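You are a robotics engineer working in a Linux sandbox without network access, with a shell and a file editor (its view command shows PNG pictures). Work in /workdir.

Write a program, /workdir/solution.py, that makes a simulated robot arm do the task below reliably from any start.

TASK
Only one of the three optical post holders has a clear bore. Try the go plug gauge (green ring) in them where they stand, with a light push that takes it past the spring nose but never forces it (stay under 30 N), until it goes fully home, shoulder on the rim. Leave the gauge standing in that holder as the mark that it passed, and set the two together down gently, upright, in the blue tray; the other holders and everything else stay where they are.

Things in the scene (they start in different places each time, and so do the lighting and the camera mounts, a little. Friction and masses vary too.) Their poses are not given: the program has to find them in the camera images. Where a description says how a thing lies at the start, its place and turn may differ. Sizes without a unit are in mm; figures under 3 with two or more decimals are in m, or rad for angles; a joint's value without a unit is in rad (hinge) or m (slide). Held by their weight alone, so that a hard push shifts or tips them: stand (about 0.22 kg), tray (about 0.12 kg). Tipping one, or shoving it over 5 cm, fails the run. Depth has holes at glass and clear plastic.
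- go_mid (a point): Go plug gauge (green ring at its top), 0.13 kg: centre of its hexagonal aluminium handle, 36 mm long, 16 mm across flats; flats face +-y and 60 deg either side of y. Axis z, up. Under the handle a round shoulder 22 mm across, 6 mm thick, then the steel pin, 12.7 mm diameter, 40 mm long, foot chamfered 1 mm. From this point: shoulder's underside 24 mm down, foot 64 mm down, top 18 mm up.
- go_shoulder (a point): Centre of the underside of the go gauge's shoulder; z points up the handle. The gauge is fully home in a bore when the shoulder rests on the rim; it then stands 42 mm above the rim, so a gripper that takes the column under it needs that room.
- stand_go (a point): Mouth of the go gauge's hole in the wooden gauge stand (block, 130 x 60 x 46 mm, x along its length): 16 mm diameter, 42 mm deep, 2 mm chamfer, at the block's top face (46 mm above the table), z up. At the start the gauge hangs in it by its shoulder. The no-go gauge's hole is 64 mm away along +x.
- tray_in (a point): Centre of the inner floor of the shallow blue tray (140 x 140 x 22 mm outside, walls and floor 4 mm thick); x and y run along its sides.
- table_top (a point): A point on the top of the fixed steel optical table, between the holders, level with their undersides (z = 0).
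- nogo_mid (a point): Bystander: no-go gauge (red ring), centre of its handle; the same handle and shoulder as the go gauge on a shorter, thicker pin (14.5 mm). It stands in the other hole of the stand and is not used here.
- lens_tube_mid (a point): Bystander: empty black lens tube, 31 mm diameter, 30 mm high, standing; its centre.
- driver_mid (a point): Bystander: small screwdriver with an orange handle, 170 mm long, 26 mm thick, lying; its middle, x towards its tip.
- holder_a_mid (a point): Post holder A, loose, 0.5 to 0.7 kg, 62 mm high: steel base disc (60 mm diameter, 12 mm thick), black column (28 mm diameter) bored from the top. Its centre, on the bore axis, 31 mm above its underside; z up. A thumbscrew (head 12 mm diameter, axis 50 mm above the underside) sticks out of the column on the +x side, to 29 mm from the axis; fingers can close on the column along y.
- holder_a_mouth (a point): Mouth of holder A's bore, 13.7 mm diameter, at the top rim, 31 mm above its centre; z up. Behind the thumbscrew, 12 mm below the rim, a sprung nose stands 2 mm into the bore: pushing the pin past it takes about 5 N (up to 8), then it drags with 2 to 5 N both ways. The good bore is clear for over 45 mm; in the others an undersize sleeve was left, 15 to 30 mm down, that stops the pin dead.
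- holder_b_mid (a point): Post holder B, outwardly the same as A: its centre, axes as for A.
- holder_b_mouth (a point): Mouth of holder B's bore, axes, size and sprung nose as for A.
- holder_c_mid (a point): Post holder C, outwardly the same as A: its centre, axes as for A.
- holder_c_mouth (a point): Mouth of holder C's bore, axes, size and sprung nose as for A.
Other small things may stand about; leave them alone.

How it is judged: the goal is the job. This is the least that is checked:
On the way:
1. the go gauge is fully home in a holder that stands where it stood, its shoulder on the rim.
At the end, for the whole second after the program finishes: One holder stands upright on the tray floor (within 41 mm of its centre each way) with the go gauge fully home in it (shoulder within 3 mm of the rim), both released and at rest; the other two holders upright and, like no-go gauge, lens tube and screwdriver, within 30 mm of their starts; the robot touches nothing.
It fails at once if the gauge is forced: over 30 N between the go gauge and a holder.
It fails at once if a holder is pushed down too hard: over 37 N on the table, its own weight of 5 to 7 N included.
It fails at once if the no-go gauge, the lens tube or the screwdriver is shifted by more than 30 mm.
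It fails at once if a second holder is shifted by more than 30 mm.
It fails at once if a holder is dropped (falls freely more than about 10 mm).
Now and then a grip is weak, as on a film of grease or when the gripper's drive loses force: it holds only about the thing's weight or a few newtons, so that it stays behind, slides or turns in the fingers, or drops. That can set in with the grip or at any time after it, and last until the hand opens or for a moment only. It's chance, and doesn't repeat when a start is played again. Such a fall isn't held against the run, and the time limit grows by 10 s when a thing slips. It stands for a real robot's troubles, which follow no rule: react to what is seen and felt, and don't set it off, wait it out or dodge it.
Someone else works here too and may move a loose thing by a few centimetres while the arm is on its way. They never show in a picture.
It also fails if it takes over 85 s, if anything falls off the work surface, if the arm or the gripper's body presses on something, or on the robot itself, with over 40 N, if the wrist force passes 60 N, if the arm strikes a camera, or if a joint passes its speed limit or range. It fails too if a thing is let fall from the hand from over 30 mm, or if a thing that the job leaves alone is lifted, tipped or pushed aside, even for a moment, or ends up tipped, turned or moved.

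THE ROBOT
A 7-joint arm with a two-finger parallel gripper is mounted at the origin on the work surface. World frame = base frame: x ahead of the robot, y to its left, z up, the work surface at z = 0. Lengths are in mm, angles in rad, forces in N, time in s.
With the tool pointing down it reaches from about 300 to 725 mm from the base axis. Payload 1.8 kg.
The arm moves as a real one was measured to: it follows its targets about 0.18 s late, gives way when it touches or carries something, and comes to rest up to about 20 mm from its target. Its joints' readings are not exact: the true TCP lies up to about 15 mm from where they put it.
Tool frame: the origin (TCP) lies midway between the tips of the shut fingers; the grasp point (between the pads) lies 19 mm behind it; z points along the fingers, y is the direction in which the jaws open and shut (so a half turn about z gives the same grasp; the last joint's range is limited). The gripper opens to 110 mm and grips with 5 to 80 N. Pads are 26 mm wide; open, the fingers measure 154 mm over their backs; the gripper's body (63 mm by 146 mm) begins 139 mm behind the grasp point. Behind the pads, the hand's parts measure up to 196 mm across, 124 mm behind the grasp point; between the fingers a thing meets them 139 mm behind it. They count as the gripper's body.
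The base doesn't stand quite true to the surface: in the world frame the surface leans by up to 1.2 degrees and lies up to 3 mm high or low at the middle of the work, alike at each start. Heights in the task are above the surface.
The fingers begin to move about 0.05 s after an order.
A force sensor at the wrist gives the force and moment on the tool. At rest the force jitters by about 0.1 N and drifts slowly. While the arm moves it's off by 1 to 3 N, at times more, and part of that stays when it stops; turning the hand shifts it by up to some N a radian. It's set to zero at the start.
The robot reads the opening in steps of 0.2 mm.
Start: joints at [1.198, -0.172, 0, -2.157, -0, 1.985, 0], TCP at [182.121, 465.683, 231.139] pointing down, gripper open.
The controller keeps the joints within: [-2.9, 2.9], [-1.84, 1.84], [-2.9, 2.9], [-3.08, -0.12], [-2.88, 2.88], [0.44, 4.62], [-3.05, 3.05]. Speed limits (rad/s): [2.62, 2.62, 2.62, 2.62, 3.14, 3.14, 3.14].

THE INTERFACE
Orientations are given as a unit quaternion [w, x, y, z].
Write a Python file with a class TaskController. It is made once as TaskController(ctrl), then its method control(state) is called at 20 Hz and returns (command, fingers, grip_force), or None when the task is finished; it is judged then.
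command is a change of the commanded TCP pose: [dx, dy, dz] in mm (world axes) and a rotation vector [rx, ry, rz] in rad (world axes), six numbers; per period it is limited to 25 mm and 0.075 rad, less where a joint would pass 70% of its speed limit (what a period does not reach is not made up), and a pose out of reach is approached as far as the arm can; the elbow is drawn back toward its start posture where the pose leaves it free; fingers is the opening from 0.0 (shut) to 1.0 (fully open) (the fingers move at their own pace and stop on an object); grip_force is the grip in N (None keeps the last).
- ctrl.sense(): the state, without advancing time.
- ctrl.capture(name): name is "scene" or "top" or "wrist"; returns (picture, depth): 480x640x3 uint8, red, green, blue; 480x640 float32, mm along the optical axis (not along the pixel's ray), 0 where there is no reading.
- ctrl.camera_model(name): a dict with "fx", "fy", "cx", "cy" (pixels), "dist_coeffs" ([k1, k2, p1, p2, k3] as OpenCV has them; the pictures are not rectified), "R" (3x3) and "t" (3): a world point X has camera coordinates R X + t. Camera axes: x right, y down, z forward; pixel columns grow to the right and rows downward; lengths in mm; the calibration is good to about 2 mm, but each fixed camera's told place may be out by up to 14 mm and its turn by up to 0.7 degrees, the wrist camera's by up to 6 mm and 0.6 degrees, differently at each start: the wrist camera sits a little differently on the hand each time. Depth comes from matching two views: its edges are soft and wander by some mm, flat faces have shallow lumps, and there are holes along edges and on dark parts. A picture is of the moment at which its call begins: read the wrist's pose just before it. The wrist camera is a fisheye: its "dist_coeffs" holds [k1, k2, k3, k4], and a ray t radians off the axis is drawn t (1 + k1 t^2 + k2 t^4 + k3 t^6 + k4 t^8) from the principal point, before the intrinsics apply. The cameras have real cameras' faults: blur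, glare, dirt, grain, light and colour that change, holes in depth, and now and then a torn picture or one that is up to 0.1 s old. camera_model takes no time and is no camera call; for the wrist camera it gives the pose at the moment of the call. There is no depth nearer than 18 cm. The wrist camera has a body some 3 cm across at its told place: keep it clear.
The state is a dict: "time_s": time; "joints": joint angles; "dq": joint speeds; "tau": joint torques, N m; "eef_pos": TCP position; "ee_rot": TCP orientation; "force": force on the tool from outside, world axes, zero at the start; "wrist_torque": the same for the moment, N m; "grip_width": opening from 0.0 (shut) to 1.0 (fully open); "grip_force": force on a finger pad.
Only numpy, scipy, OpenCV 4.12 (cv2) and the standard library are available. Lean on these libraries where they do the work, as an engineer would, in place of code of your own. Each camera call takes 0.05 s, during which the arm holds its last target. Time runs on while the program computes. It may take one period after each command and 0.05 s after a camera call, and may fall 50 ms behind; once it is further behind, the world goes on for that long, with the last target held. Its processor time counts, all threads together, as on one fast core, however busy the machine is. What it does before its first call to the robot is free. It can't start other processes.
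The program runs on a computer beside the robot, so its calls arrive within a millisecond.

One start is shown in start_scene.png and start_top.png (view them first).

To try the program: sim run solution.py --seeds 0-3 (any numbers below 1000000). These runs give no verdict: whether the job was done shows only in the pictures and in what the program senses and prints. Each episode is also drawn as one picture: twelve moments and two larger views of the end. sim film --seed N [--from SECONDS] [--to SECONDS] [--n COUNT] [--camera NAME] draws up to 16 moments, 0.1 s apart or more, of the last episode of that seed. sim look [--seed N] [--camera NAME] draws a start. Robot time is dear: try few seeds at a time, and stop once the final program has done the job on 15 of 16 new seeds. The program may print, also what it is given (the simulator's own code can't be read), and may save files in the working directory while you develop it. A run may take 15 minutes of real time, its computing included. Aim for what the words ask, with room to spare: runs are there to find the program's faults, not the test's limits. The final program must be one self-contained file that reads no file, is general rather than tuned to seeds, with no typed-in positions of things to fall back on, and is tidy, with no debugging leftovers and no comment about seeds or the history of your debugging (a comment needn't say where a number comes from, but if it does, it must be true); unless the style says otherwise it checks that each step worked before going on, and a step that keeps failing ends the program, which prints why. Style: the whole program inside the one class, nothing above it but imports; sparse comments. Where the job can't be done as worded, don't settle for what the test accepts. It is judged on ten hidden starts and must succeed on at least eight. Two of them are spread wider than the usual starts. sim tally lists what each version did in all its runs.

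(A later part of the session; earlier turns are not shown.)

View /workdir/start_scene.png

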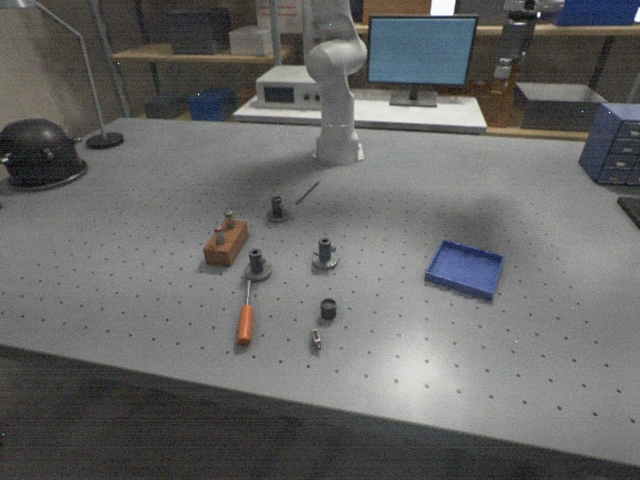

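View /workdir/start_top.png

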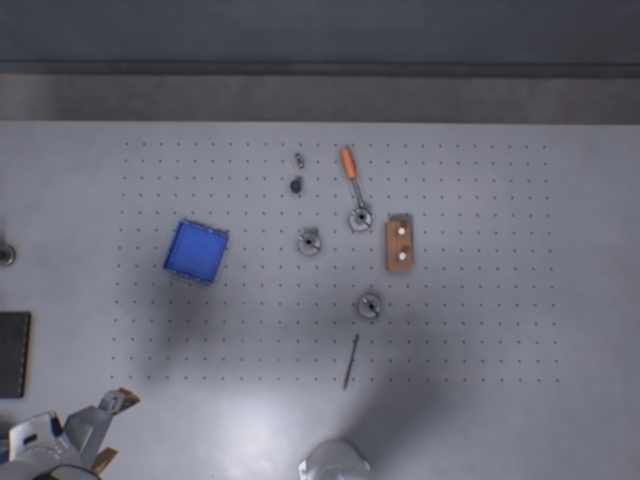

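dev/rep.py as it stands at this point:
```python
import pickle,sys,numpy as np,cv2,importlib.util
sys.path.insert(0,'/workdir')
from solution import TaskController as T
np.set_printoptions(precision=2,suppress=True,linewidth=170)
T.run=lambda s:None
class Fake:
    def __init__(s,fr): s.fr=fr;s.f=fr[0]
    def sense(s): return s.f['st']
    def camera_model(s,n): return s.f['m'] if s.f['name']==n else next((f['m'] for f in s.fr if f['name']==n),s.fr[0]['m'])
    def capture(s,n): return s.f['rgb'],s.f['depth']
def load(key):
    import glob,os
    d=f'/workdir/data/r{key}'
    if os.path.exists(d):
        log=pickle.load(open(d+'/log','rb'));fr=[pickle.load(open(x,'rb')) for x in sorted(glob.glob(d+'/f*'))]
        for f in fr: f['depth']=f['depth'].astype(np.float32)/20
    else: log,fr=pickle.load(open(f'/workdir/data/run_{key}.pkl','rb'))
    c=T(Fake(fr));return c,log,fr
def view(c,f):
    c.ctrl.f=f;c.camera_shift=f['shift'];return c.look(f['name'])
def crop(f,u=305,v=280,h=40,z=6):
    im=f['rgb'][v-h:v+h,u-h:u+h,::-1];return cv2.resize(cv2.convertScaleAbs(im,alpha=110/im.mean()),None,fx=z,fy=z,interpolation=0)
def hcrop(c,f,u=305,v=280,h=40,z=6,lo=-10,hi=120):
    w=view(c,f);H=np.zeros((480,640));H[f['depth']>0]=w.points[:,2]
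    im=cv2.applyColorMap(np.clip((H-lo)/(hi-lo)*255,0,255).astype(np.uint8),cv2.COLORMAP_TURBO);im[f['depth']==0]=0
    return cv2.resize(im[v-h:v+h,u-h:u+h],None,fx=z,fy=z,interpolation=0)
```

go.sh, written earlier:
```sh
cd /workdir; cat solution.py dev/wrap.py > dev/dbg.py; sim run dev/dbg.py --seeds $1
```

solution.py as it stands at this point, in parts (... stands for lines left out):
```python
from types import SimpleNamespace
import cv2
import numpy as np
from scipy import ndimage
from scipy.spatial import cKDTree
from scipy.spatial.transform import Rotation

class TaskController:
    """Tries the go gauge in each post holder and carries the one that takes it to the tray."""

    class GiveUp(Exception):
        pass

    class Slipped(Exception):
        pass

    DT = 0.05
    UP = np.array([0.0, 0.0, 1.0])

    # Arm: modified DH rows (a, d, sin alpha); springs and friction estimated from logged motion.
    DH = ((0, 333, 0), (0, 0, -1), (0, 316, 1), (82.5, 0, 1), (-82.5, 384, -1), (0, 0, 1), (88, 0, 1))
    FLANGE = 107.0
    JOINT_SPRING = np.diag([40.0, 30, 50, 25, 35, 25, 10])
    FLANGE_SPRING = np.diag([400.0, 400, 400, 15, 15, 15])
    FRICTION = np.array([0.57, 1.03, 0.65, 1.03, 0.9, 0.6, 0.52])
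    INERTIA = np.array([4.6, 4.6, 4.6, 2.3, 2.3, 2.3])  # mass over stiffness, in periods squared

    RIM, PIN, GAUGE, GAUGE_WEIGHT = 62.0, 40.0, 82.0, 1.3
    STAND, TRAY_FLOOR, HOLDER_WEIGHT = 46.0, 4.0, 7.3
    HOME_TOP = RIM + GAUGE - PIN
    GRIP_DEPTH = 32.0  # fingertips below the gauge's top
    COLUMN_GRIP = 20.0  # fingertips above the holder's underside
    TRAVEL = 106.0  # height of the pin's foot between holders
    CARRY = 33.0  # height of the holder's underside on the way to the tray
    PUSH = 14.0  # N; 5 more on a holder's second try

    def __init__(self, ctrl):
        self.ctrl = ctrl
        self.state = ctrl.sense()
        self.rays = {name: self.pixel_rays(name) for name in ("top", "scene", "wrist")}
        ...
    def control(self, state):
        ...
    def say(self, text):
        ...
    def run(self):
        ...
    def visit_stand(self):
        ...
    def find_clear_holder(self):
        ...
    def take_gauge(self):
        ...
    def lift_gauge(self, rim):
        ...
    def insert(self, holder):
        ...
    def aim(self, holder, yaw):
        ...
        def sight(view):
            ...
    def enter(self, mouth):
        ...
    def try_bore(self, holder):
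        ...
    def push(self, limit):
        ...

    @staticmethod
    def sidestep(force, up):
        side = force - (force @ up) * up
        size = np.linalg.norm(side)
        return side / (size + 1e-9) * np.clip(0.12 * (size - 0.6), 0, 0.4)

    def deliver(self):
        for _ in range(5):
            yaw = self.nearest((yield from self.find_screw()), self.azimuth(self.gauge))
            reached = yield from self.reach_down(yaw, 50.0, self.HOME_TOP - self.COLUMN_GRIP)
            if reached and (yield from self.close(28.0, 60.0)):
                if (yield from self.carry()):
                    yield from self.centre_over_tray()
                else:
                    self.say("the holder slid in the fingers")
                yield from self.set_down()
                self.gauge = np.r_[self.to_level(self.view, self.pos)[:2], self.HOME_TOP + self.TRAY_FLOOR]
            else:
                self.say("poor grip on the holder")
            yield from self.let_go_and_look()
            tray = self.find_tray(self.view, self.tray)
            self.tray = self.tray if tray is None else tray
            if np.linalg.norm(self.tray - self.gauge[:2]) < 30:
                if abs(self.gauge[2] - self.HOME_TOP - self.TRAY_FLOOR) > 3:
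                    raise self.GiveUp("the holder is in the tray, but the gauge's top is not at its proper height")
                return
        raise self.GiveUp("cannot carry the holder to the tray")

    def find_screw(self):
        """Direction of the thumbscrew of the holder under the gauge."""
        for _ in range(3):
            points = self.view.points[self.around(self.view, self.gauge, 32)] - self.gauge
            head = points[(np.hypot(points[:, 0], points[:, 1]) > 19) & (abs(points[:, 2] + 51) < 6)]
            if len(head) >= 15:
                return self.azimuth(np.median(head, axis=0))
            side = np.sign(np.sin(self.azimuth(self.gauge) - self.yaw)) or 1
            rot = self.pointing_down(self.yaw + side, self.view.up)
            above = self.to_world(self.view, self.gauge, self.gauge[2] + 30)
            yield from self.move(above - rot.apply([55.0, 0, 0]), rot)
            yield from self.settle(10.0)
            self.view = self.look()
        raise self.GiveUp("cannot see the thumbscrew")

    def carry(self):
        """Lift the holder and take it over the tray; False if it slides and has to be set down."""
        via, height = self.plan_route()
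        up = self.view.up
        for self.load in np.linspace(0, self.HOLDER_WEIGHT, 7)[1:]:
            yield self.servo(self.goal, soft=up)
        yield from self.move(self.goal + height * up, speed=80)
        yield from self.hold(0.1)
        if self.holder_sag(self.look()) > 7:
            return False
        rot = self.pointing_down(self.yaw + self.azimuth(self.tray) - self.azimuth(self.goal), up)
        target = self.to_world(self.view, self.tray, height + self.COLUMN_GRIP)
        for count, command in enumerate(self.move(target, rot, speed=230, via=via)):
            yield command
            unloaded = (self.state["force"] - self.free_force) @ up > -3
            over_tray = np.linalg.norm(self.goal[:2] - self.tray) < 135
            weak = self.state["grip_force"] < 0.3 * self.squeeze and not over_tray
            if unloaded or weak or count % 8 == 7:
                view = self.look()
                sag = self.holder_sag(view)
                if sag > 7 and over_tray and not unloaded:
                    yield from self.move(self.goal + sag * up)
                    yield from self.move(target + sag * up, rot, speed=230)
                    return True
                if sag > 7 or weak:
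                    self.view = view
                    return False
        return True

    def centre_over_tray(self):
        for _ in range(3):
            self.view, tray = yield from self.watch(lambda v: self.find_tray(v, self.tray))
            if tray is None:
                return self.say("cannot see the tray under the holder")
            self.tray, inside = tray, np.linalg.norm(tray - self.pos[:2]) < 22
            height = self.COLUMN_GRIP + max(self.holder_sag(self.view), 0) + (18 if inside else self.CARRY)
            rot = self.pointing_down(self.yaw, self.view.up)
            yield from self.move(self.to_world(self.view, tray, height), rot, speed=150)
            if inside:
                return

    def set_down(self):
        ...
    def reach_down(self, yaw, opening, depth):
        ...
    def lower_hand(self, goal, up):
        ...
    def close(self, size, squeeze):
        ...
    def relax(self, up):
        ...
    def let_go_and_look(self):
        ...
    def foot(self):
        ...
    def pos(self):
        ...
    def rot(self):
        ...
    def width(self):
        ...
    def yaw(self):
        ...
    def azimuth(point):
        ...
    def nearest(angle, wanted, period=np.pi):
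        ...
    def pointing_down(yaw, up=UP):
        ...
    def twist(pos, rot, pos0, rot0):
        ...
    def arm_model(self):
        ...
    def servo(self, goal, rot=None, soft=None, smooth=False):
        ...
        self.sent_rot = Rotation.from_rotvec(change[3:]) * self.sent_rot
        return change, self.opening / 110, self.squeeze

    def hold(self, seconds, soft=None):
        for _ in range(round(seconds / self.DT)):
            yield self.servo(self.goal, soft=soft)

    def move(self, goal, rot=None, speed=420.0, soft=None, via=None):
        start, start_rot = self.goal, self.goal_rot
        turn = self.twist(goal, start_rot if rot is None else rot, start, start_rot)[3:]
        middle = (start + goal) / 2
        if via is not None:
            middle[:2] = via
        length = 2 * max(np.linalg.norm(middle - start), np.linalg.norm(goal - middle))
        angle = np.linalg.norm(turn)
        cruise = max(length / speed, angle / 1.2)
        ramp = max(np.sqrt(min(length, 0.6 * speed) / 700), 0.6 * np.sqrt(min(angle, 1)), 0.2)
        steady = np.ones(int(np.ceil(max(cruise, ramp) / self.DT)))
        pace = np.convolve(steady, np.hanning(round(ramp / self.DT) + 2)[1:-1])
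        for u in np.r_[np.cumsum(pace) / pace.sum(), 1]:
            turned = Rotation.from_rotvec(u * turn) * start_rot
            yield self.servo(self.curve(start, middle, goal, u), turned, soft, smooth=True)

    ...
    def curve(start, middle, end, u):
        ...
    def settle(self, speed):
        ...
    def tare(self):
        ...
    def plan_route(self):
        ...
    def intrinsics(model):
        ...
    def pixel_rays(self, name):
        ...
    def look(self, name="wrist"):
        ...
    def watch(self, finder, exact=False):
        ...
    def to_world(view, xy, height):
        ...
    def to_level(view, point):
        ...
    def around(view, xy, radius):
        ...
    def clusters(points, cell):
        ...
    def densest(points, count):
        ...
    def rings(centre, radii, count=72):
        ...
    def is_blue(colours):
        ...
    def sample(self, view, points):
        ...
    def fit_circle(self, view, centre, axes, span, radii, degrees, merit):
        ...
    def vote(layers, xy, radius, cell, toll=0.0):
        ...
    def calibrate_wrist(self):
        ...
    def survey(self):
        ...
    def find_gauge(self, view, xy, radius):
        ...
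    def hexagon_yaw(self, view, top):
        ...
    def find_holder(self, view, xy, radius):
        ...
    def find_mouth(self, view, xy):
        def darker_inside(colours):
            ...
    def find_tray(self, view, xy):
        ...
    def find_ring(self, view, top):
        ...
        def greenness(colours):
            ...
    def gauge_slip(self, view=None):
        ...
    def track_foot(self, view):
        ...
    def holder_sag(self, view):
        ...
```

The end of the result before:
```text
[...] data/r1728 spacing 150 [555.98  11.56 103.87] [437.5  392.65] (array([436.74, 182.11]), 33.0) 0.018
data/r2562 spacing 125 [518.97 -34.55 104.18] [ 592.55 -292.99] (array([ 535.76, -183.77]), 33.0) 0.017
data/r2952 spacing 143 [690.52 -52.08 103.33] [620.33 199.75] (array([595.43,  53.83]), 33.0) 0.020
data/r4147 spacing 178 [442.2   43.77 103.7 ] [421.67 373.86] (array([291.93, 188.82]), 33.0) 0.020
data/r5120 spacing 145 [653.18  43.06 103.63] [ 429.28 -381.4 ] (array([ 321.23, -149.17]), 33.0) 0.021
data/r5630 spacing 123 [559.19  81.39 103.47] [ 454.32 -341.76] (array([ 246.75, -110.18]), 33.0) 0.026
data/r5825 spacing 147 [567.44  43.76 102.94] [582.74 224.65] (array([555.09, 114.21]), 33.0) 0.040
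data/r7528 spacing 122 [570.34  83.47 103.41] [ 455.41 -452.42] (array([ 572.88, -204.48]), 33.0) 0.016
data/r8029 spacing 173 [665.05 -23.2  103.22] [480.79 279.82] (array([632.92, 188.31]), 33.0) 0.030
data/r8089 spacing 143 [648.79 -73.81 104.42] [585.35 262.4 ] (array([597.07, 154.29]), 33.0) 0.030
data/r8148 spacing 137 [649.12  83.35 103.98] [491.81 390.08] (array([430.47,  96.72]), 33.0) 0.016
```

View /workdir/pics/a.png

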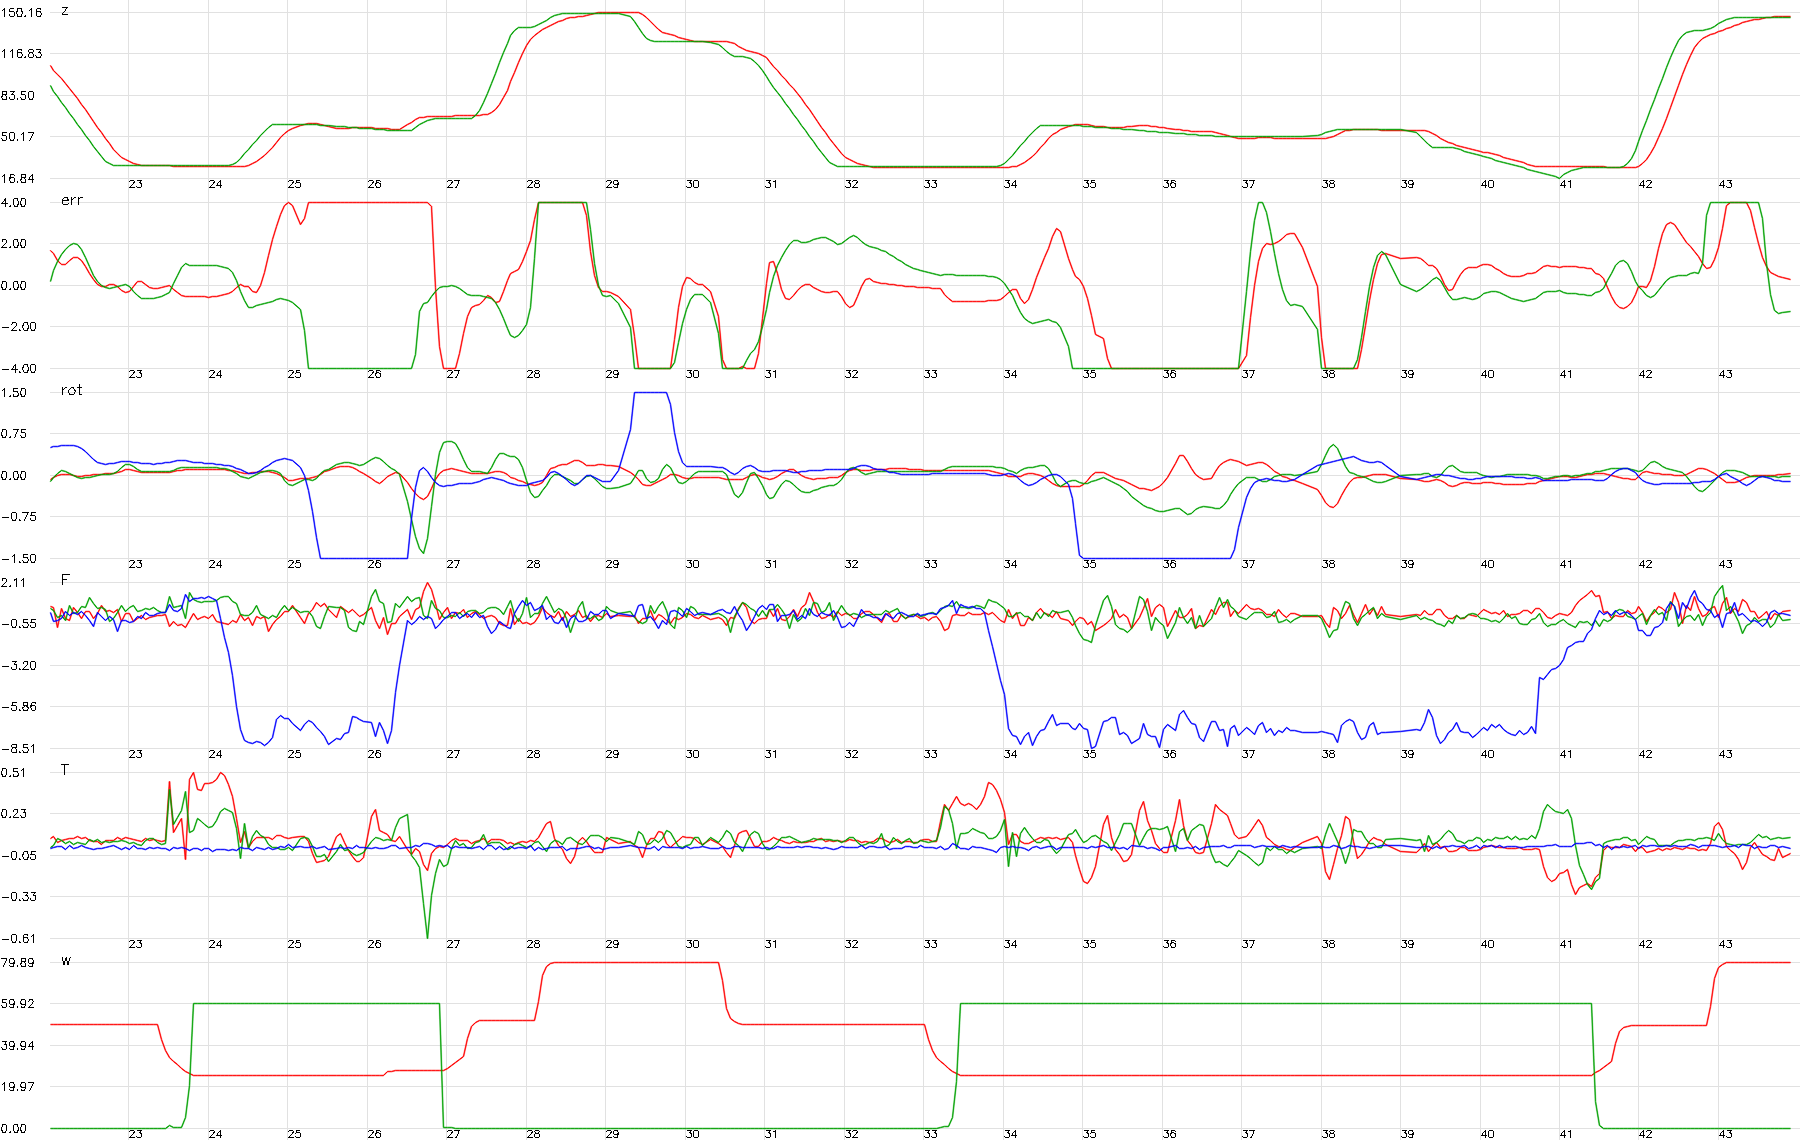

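```bash
cd /workdir; python3 - <<'E'
s=open('solution.py').read()
def rep(a,b):
    global s
    assert s.count(a)==1,(s.count(a),a)
    s=s.replace(a,b)
def block(a,b,new):
    global s
    i=s.index(a);j=s.index(b,i);s=s[:i]+new+s[j:]
rep("class Slipped(Exception)","class Slipped(GiveUp)")
rep("CARRY = 33.0","CARRY = 35.0")
block("    def carry(","    def centre_over_tray",'''    def lift_holder(self, height):
        """False if the holder stays behind."""
        up = self.view.up
        for self.load in np.linspace(0, self.HOLDER_WEIGHT, 7)[1:]:
            yield self.servo(self.goal, soft=up)
        for rise in (17, height - 17):
            yield from self.move(self.goal + rise * up, speed=100)
            yield from self.hold(0.1)
            if self.holder_sag(self.look()) > 7:
                return False
        return True

    def carry(self, via, height):
        """Take the holder over the tray, watching its height; False if it slides and has to be set down."""
        up = self.view.up
        rot = self.pointing_down(self.yaw + self.azimuth(self.tray) - self.azimuth(self.goal), up)
        target = self.to_world(self.view, self.tray, height + self.COLUMN_GRIP)
        trim = wanted = 0.0
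        for count, (point, turned) in enumerate(self.path(target, rot, 230, via)):
            trim += np.clip(wanted - trim, -0.7, 2.0)
            yield self.servo(point + trim * up, turned, smooth=True)
            unloaded = (self.state["force"] - self.free_force) @ up > -3
            over_tray = np.linalg.norm(self.goal[:2] - self.tray) < 135
            weak = self.state["grip_force"] < 0.3 * self.squeeze and not over_tray
            if unloaded or weak or count % 7 == 6:
                view = self.look()
                sag = self.holder_sag(view)
                if weak or (sag > 7 and (unloaded or not over_tray)):
                    self.view, self.load = view, 0.0 if unloaded else self.load
                    return False
                wanted = trim + 0.8 * (height + self.COLUMN_GRIP + max(sag, 0) - view.tcp[2])
        return True

''')
block("    def deliver","    def find_screw",'''    def deliver(self):
        for _ in range(5):
            yaw = self.nearest((yield from self.find_screw()), self.azimuth(self.gauge))
            reached = yield from self.reach_down(yaw, 50.0, self.HOME_TOP - self.COLUMN_GRIP)
            if reached and (yield from self.close(28.0, 60.0)):
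                via, height = self.plan_route()
                if (yield from self.lift_holder(height)) and (yield from self.carry(via, height)):
                    yield from self.centre_over_tray()
                else:
                    self.say("the holder slid in the fingers")
                yield from self.set_down()
                self.gauge = np.r_[self.to_level(self.view, self.pos)[:2], self.HOME_TOP + self.TRAY_FLOOR]
            else:
                self.say("poor grip on the holder")
            yield from self.let_go_and_look()
            tray = self.find_tray(self.view, self.tray)
            self.tray = self.tray if tray is None else tray
            in_tray = tray is not None and np.linalg.norm(tray - self.gauge[:2]) < 32
            yield from self.keep_gauge_home(self.HOME_TOP + self.TRAY_FLOOR * in_tray)
            if in_tray:
                return
        raise self.GiveUp("cannot carry the holder to the tray")

    def keep_gauge_home(self, top):
        if self.gauge[2] > top + 2.5:
            self.say("the gauge has risen in the holder")
            self.gauge_yaw = self.nearest(self.yaw, self.azimuth(self.gauge))
            yield from self.take_gauge()
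            yield from self.push(self.PUSH)
            yield from self.relax(self.view.up)
            yield from self.let_go_and_look()
        if abs(self.gauge[2] - top) > 3:
            raise self.GiveUp("the holder does not stand flat with the gauge home")

''')
rep('''    def move(self, goal, rot=None, speed=420.0, soft=None, via=None):
        start, start_rot = self.goal, self.goal_rot
        turn = self.twist(goal, start_rot if rot is None else rot, start, start_rot)[3:]
''','''    def move(self, goal, rot=None, speed=420.0, soft=None):
        for point, turned in self.path(goal, self.goal_rot if rot is None else rot, speed):
            yield self.servo(point, turned, soft, smooth=True)

    def path(self, goal, rot, speed, via=None):
        start, start_rot = self.goal, self.goal_rot
        turn = (rot * start_rot.inv()).as_rotvec()
''')
rep('''            turned = Rotation.from_rotvec(u * turn) * start_rot
            yield self.servo(self.curve(start, middle, goal, u), turned, soft, smooth=True)
''','''            yield self.curve(start, middle, goal, u), Rotation.from_rotvec(u * turn) * start_rot
''')
open('solution.py','w').write(s)
E
sh dev/go.sh 15-18 | grep -v drawn | tee out.txt
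cat > dev/v13.py <<'E'
from rep import *
for k in sys.argv[1:]:
    c,log,fr=load(k);print(k,[ '%.0f/%.0f'%(v.tcp[2]-20,c.holder_sag(v)) for v in (view(c,f) for f in fr if 'carry' in f['tag'] or 'centre' in f['tag'])])
E
python3 dev/v13.py $(grep key out.txt | awk '{print $2}')
```

```text
seed 15: ran (42.48 s, 0.68 s of it while the program computed)
  peaks (forces smoothed over 0.04 s; joint_speed as a share of its limit): {'wrist_N': 14.73, 'joint_speed': 0.33}
  printed:
     16.2 s  the pin stopped 28 mm down
     25.1 s  the pin stopped 40 mm down
     27.3 s  the gauge is fully home
     41.0 s  done: the holder stands in the tray with the gauge home
    key 908
seed 16: ran (41.06 s, 0.61 s of it while the program computed)
  peaks (forces smoothed over 0.04 s; joint_speed as a share of its limit): {'wrist_N': 14.41, 'joint_speed': 0.26}; upsets: ['tray was moved 20 mm at 32.3 s']
  printed:
     15.1 s  the pin stopped 28 mm down
     23.9 s  the pin stopped 41 mm down
     26.1 s  the gauge is fully home
     39.5 s  done: the holder stands in the tray with the gauge home
    key 3164
seed 17: ran (44.76 s, 0.61 s of it while the program computed)
  peaks (forces smoothed over 0.04 s; joint_speed as a share of its limit): {'wrist_N': 14.6, 'joint_speed': 0.44}
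  printed:
     16.7 s  the pin stopped 28 mm down
     25.6 s  the pin stopped 40 mm down
     27.8 s  the gauge is fully home
     43.3 s  done: the holder stands in the tray with the gauge home
    key 2649
seed 18: ran (44.99 s, 0.84 s of it while the program computed)
  peaks (forces smoothed over 0.04 s; joint_speed as a share of its limit): {'wrist_N': 14.58, 'joint_speed': 0.4}; upsets: ['tray was moved 35 mm at 34.9 s']
  printed:
     17.4 s  the pin stopped 18 mm down
     26.2 s  the pin stopped 40 mm down
     28.4 s  the gauge is fully home
     43.4 s  done: the holder stands in the tray with the gauge home
    key 4455
4 run
908 ['35/-1', '33/-1', '35/-1', '35/-1', '33/-1', '33/-1', '32/-1', '36/-1', '35/-1']
3164 ['35/1', '37/1', '37/1', '37/1', '37/1', '36/1', '35/1']
2649 ['36/1', '33/0', '35/0', '34/0', '34/0', '35/0', '35/0', '33/0', '34/0', '34/0']
4455 ['35/-1', '33/-1', '34/-1', '34/-1', '34/-1', '33/-1', '31/-1', '31/-1', '31/-1', '34/-1', '34/-1']
```

```bash
cd /workdir; awk 'length>120' solution.py; sim run solution.py --seeds 1000-1007 | tee final1.txt
```

```text
seed 1000: ran (50.84 s, 0.64 s of it while the program computed)
  peaks (forces smoothed over 0.04 s; joint_speed as a share of its limit): {'wrist_N': 14.69, 'joint_speed': 0.38}; upsets: ['tray was moved 30 mm at 26.1 s']
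  printed:
     15.3 s  the pin stopped 19 mm down
     23.6 s  the pin stopped 29 mm down
     32.7 s  the pin stopped 41 mm down
     34.9 s  the gauge is fully home
     49.4 s  done: the holder stands in the tray with the gauge home
seed 1001: ran (52.84 s, 0.64 s of it while the program computed)
  peaks (forces smoothed over 0.04 s; joint_speed as a share of its limit): {'wrist_N': 14.72, 'joint_speed': 0.41}; upsets: ['tray was moved 31 mm at 34.5 s']
  printed:
     14.9 s  the pin stopped 19 mm down
     25.3 s  the pin stopped 29 mm down
     34.0 s  the pin stopped 41 mm down
     36.2 s  the gauge is fully home
     51.4 s  done: the holder stands in the tray with the gauge home
seed 1002: ran (39.55 s, 0.4 s of it while the program computed)
  peaks (forces smoothed over 0.04 s; joint_speed as a share of its limit): {'wrist_N': 14.52, 'joint_speed': 0.25}
  printed:
     15.1 s  the pin stopped 28 mm down
     23.8 s  the pin stopped 40 mm down
     26.0 s  the gauge is fully home
     38.1 s  done: the holder stands in the tray with the gauge home
seed 1003: ran (43.46 s, 0.71 s of it while the program computed)
  peaks (forces smoothed over 0.04 s; joint_speed as a share of its limit): {'wrist_N': 14.7, 'joint_speed': 0.32}; upsets: ['tray was moved 34 mm at 32.6 s']
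  printed:
      6.8 s  poor grip on the gauge
     21.7 s  the pin stopped 41 mm down
     23.9 s  the gauge is fully home
     42.0 s  done: the holder stands in the tray with the gauge home
seed 1004: ran (50.05 s, 0.3 s of it while the program computed)
  peaks (forces smoothed over 0.04 s; joint_speed as a share of its limit): {'wrist_N': 14.6, 'joint_speed': 0.28}; upsets: ['tray was moved 32 mm at 40.4 s']
  printed:
     14.8 s  the pin stopped 29 mm down
     23.5 s  the pin stopped 19 mm down
     31.9 s  the pin stopped 41 mm down
     34.1 s  the gauge is fully home
     48.6 s  done: the holder stands in the tray with the gauge home
seed 1005: ran (39.42 s, 0.37 s of it while the program computed)
  peaks (forces smoothed over 0.04 s; joint_speed as a share of its limit): {'wrist_N': 14.31, 'joint_speed': 0.27}
  printed:
     14.5 s  the pin stopped 19 mm down
     22.8 s  the pin stopped 41 mm down
     25.0 s  the gauge is fully home
     38.0 s  done: the holder stands in the tray with the gauge home
seed 1006: ran (47.6 s, 0.45 s of it while the program computed)
  peaks (forces smoothed over 0.04 s; joint_speed as a share of its limit): {'wrist_N': 14.53, 'joint_speed': 0.26}; upsets: ['tray was moved 27 mm at 26.9 s']
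  printed:
     14.1 s  the pin stopped 19 mm down
     22.2 s  the pin stopped 28 mm down
     31.4 s  the pin stopped 41 mm down
     33.6 s  the gauge is fully home
     46.1 s  done: the holder stands in the tray with the gauge home
seed 1007: ran (38.16 s, 0.56 s of it while the program computed)
  peaks (forces smoothed over 0.04 s; joint_speed as a share of its limit): {'wrist_N': 13.71, 'joint_speed': 0.45}; upsets: ['tray was moved 19 mm at 27.9 s']
  printed:
     18.6 s  the pin stopped 40 mm down
     20.8 s  the gauge is fully home
     36.7 s  done: the holder stands in the tray with the gauge home
seed 1000 drawn, picture: /workdir/pics/film_53_1000.png
seed 1001 drawn, picture: /workdir/pics/film_53_1001.png
seed 1002 drawn, picture: /workdir/pics/film_53_1002.png
seed 1003 drawn, picture: /workdir/pics/film_53_1003.png
seed 1004 drawn, picture: /workdir/pics/film_53_1004.png
seed 1005 drawn, picture: /workdir/pics/film_53_1005.png
seed 1006 drawn, picture: /workdir/pics/film_53_1006.png
seed 1007 drawn, picture: /workdir/pics/film_53_1007.png
8 run
```

```bash
cd /workdir; sim run solution.py --seeds 1008-1015 | tee final2.txt | grep -v drawn
python3 - <<'E'
import cv2,glob,numpy as np
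T=[]
for s in range(1000,1016):
    im=cv2.imread(sorted(glob.glob(f'pics/film_*_{s}.png'))[-1])
    a=cv2.resize(im[60:190,50:250],(320,208),interpolation=cv2.INTER_CUBIC);b=cv2.resize(im[510:640,950:1150],(320,208),interpolation=cv2.INTER_CUBIC);c=cv2.resize(im[820:950,230:360],(208,208))
    cv2.putText(a,str(s),(4,200),0,.6,(0,255,255),2);T.append(np.hstack([a,b,c]))
for k in (0,1): cv2.imwrite(f'pics/end{k}.png',np.vstack([np.hstack(T[8*k+i:8*k+i+2]) for i in range(0,8,2)]))
E
```

View /workdir/pics/end0.png

View /workdir/pics/end1.png

```text
seed 1008: ran (50.33 s, 0.53 s of it while the program computed)
  peaks (forces smoothed over 0.04 s; joint_speed as a share of its limit): {'wrist_N': 14.59, 'joint_speed': 0.4}; upsets: ['tray was moved 19 mm at 1.4 s']
  printed:
     15.9 s  the pin stopped 18 mm down
     24.5 s  the pin stopped 28 mm down
     33.3 s  the pin stopped 41 mm down
     35.5 s  the gauge is fully home
     48.9 s  done: the holder stands in the tray with the gauge home
seed 1009: ran (43.67 s, 0.42 s of it while the program computed)
  peaks (forces smoothed over 0.04 s; joint_speed as a share of its limit): {'wrist_N': 13.93, 'joint_speed': 0.48}; upsets: ['tray was moved 32 mm at 34.8 s']
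  printed:
     16.8 s  the pin stopped 18 mm down
     25.6 s  the pin stopped 40 mm down
     27.8 s  the gauge is fully home
     42.2 s  done: the holder stands in the tray with the gauge home
seed 1010: ran (37.54 s, 0.44 s of it while the program computed)
  peaks (forces smoothed over 0.04 s; joint_speed as a share of its limit): {'wrist_N': 14.16, 'joint_speed': 0.42}
  printed:
     16.0 s  the pin stopped 41 mm down
     18.2 s  the gauge is fully home
     36.1 s  done: the holder stands in the tray with the gauge home
seed 1011: ran (47.67 s, 0.67 s of it while the program computed)
  peaks (forces smoothed over 0.04 s; joint_speed as a share of its limit): {'wrist_N': 14.13, 'joint_speed': 0.45}; upsets: ['tray was moved 32 mm at 37.4 s']
  printed:
     16.7 s  the pin stopped 28 mm down
     27.7 s  the pin stopped 39 mm down
     29.9 s  the gauge is fully home
     46.2 s  done: the holder stands in the tray with the gauge home
seed 1012: ran (51.43 s, 0.38 s of it while the program computed)
  peaks (forces smoothed over 0.04 s; joint_speed as a share of its limit): {'wrist_N': 14.55, 'joint_speed': 0.4}
  printed:
     16.4 s  the pin stopped 18 mm down
     24.6 s  the pin stopped 28 mm down
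     33.7 s  the pin stopped 40 mm down
     35.9 s  the gauge is fully home
     50.0 s  done: the holder stands in the tray with the gauge home
seed 1013: ran (41.03 s, 0.47 s of it while the program computed)
  peaks (forces smoothed over 0.04 s; joint_speed as a share of its limit): {'wrist_N': 14.24, 'joint_speed': 0.49}; upsets: ['tray was moved 30 mm at 31.3 s']
  printed:
     18.0 s  the pin stopped 38 mm down
     20.2 s  the gauge is fully home
     39.6 s  done: the holder stands in the tray with the gauge home
seed 1014: ran (49.27 s, 0.12 s of it while the program computed)
  peaks (forces smoothed over 0.04 s; joint_speed as a share of its limit): {'wrist_N': 14.46, 'joint_speed': 0.4}
  printed:
     14.9 s  the pin stopped 28 mm down
     23.0 s  the pin stopped 18 mm down
     31.5 s  the pin stopped 40 mm down
     33.7 s  the gauge is fully home
     47.9 s  done: the holder stands in the tray with the gauge home
seed 1015: ran (35.93 s, 0.58 s of it while the program computed)
  peaks (forces smoothed over 0.04 s; joint_speed as a share of its limit): {'wrist_N': 13.88, 'joint_speed': 0.36}; upsets: ['tray was moved 29 mm at 26.1 s']
  printed:
     17.0 s  the pin stopped 41 mm down
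     19.2 s  the gauge is fully home
     34.5 s  done: the holder stands in the tray with the gauge home
8 run
```

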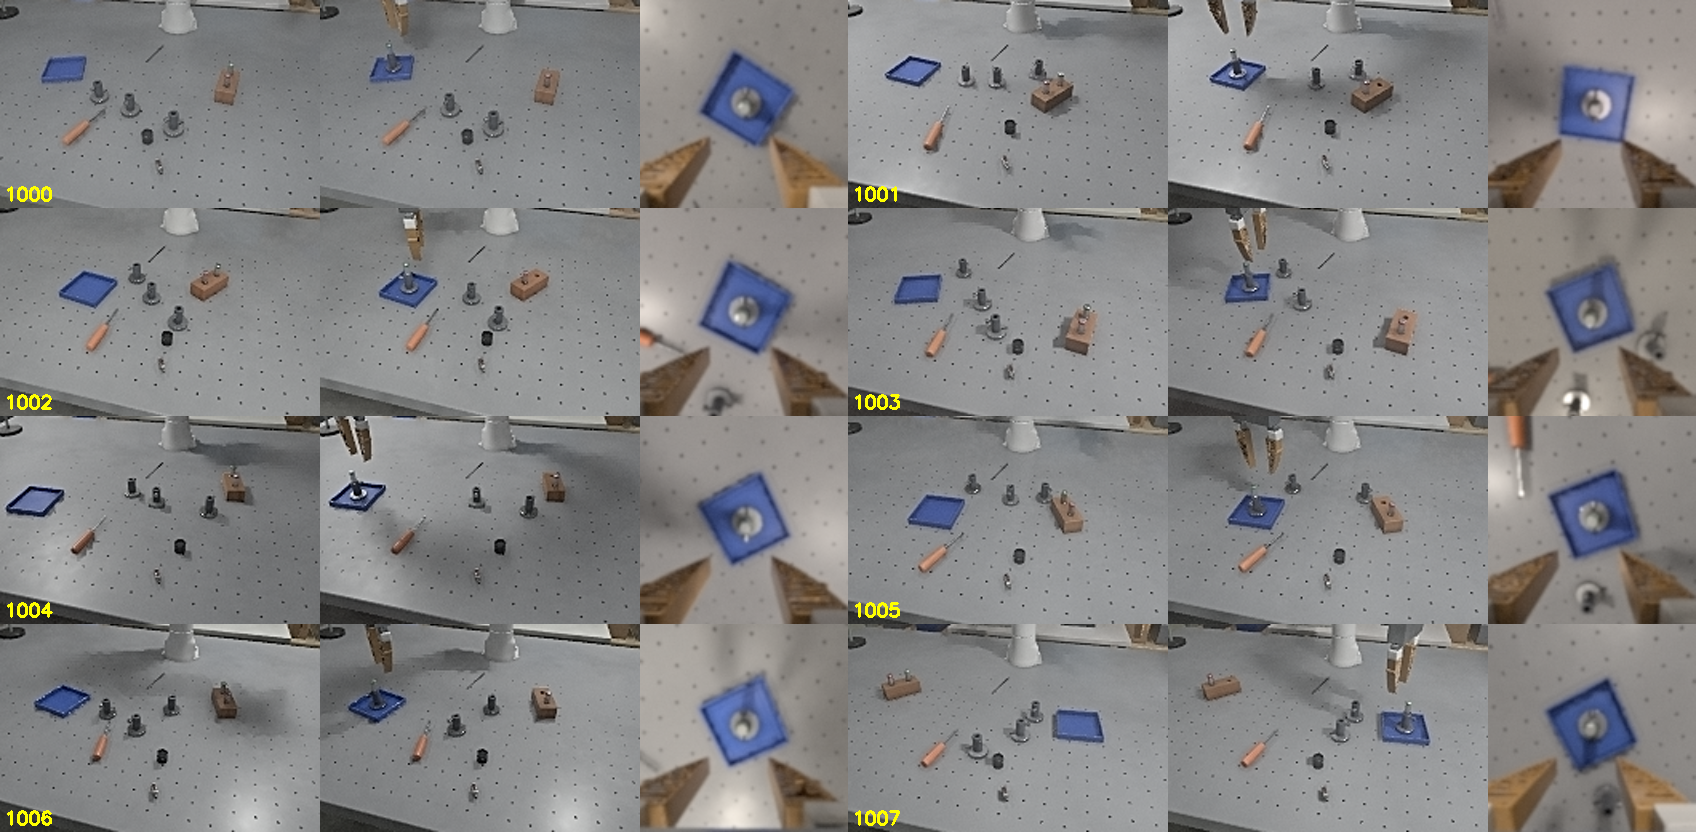

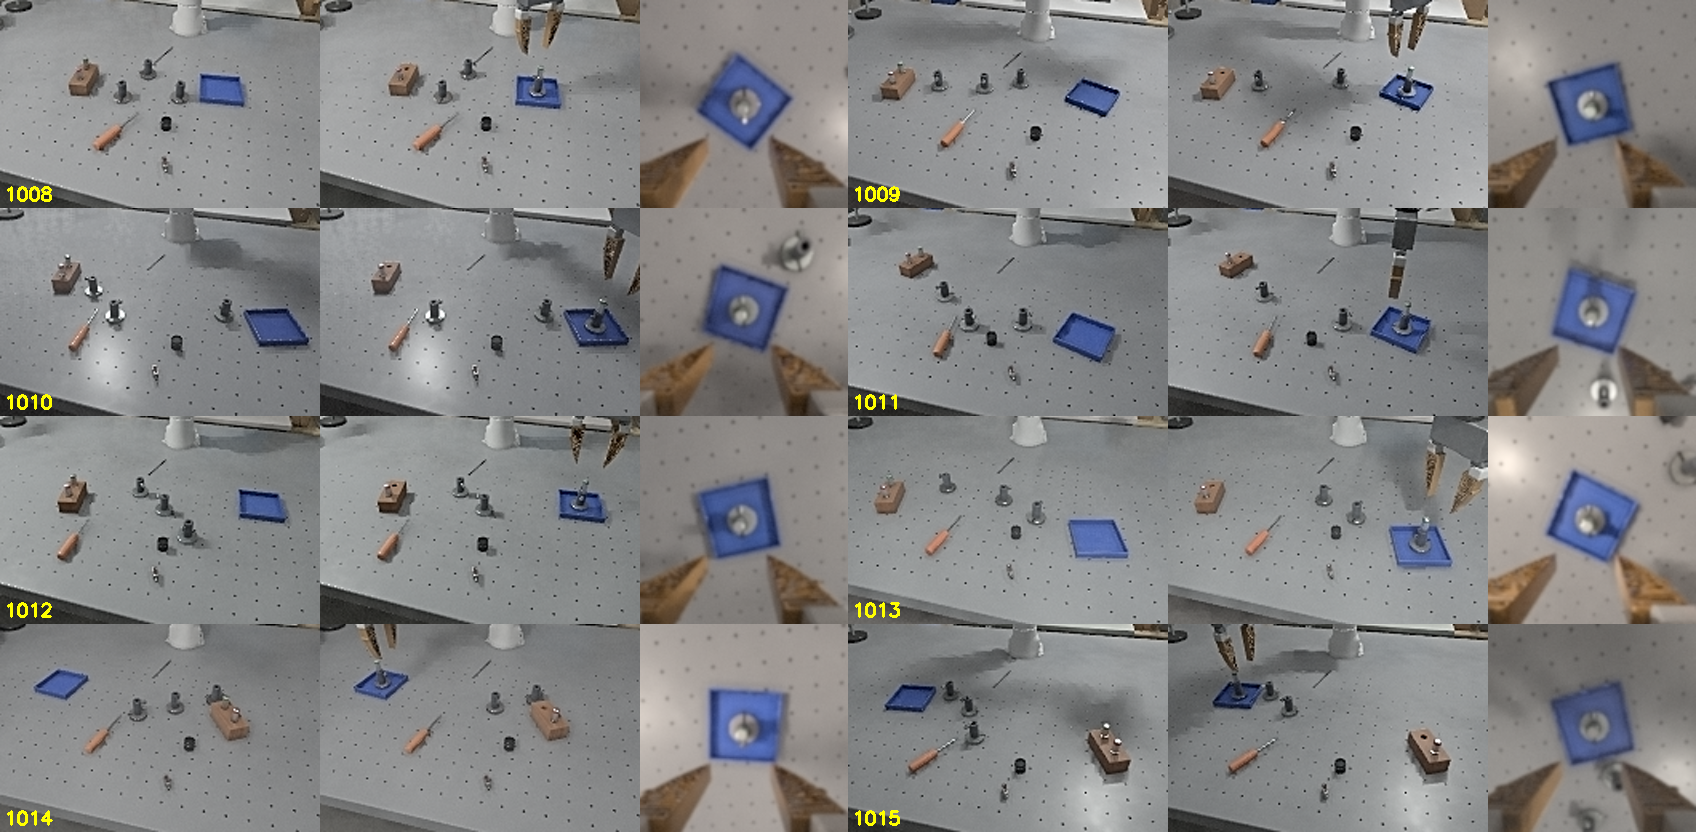

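```bash
cd /workdir; sim tally | tail -40; grep -n -i -E "seed|debug|dbg|pickle|open\(" solution.py; wc -l solution.py
```

```text
version 1, dev/probe0.py: 8 runs, on seeds 0-7; peak wrist force 0 N, highest fall 0 mm, largest shift of a thing to be left alone 0 mm
version 2, dev/probe1.py: 2 runs, on seeds 0-1; peak wrist force 2 N, highest fall 0 mm, largest shift of a thing to be left alone 0 mm
version 3, dev/probe2.py: 1 runs, on seeds 2; peak wrist force 2 N, highest fall 0 mm, largest shift of a thing to be left alone 0 mm
version 4, dev/probe3.py: 4 runs, on seeds 0-3; peak wrist force 2 N, highest fall 0 mm, largest shift of a thing to be left alone 0 mm
version 5, dev/probe3.py: 4 runs, on seeds 0-3; peak wrist force 2 N, highest fall 0 mm, largest shift of a thing to be left alone 2 mm
version 6, dev/dbg.py: 4 runs, on seeds 0-3; peak wrist force 14 N, highest fall 0 mm, largest shift of a thing to be left alone 542 mm
version 7, dev/dbg.py: 4 runs, on seeds 1-4; peak wrist force 14 N, highest fall 0 mm, largest shift of a thing to be left alone 542 mm
version 8, dev/dbg.py: 10 runs, on seeds 5-14; peak wrist force 18 N, highest fall 0 mm, largest shift of a thing to be left alone 448 mm
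version 9, dev/flt.py: 4 runs, on seeds 5,7-8,11; peak wrist force 15 N, highest fall 15 mm, largest shift of a thing to be left alone 446 mm
version 10, dev/dbg.py: 4 runs, on seeds 15-18; peak wrist force 15 N, highest fall 0 mm, largest shift of a thing to be left alone 344 mm
version 11, solution.py as it stands: 16 runs, on seeds 1000-1015; peak wrist force 15 N, highest fall 1 mm, largest shift of a thing to be left alone 593 mm
861 solution.py
```

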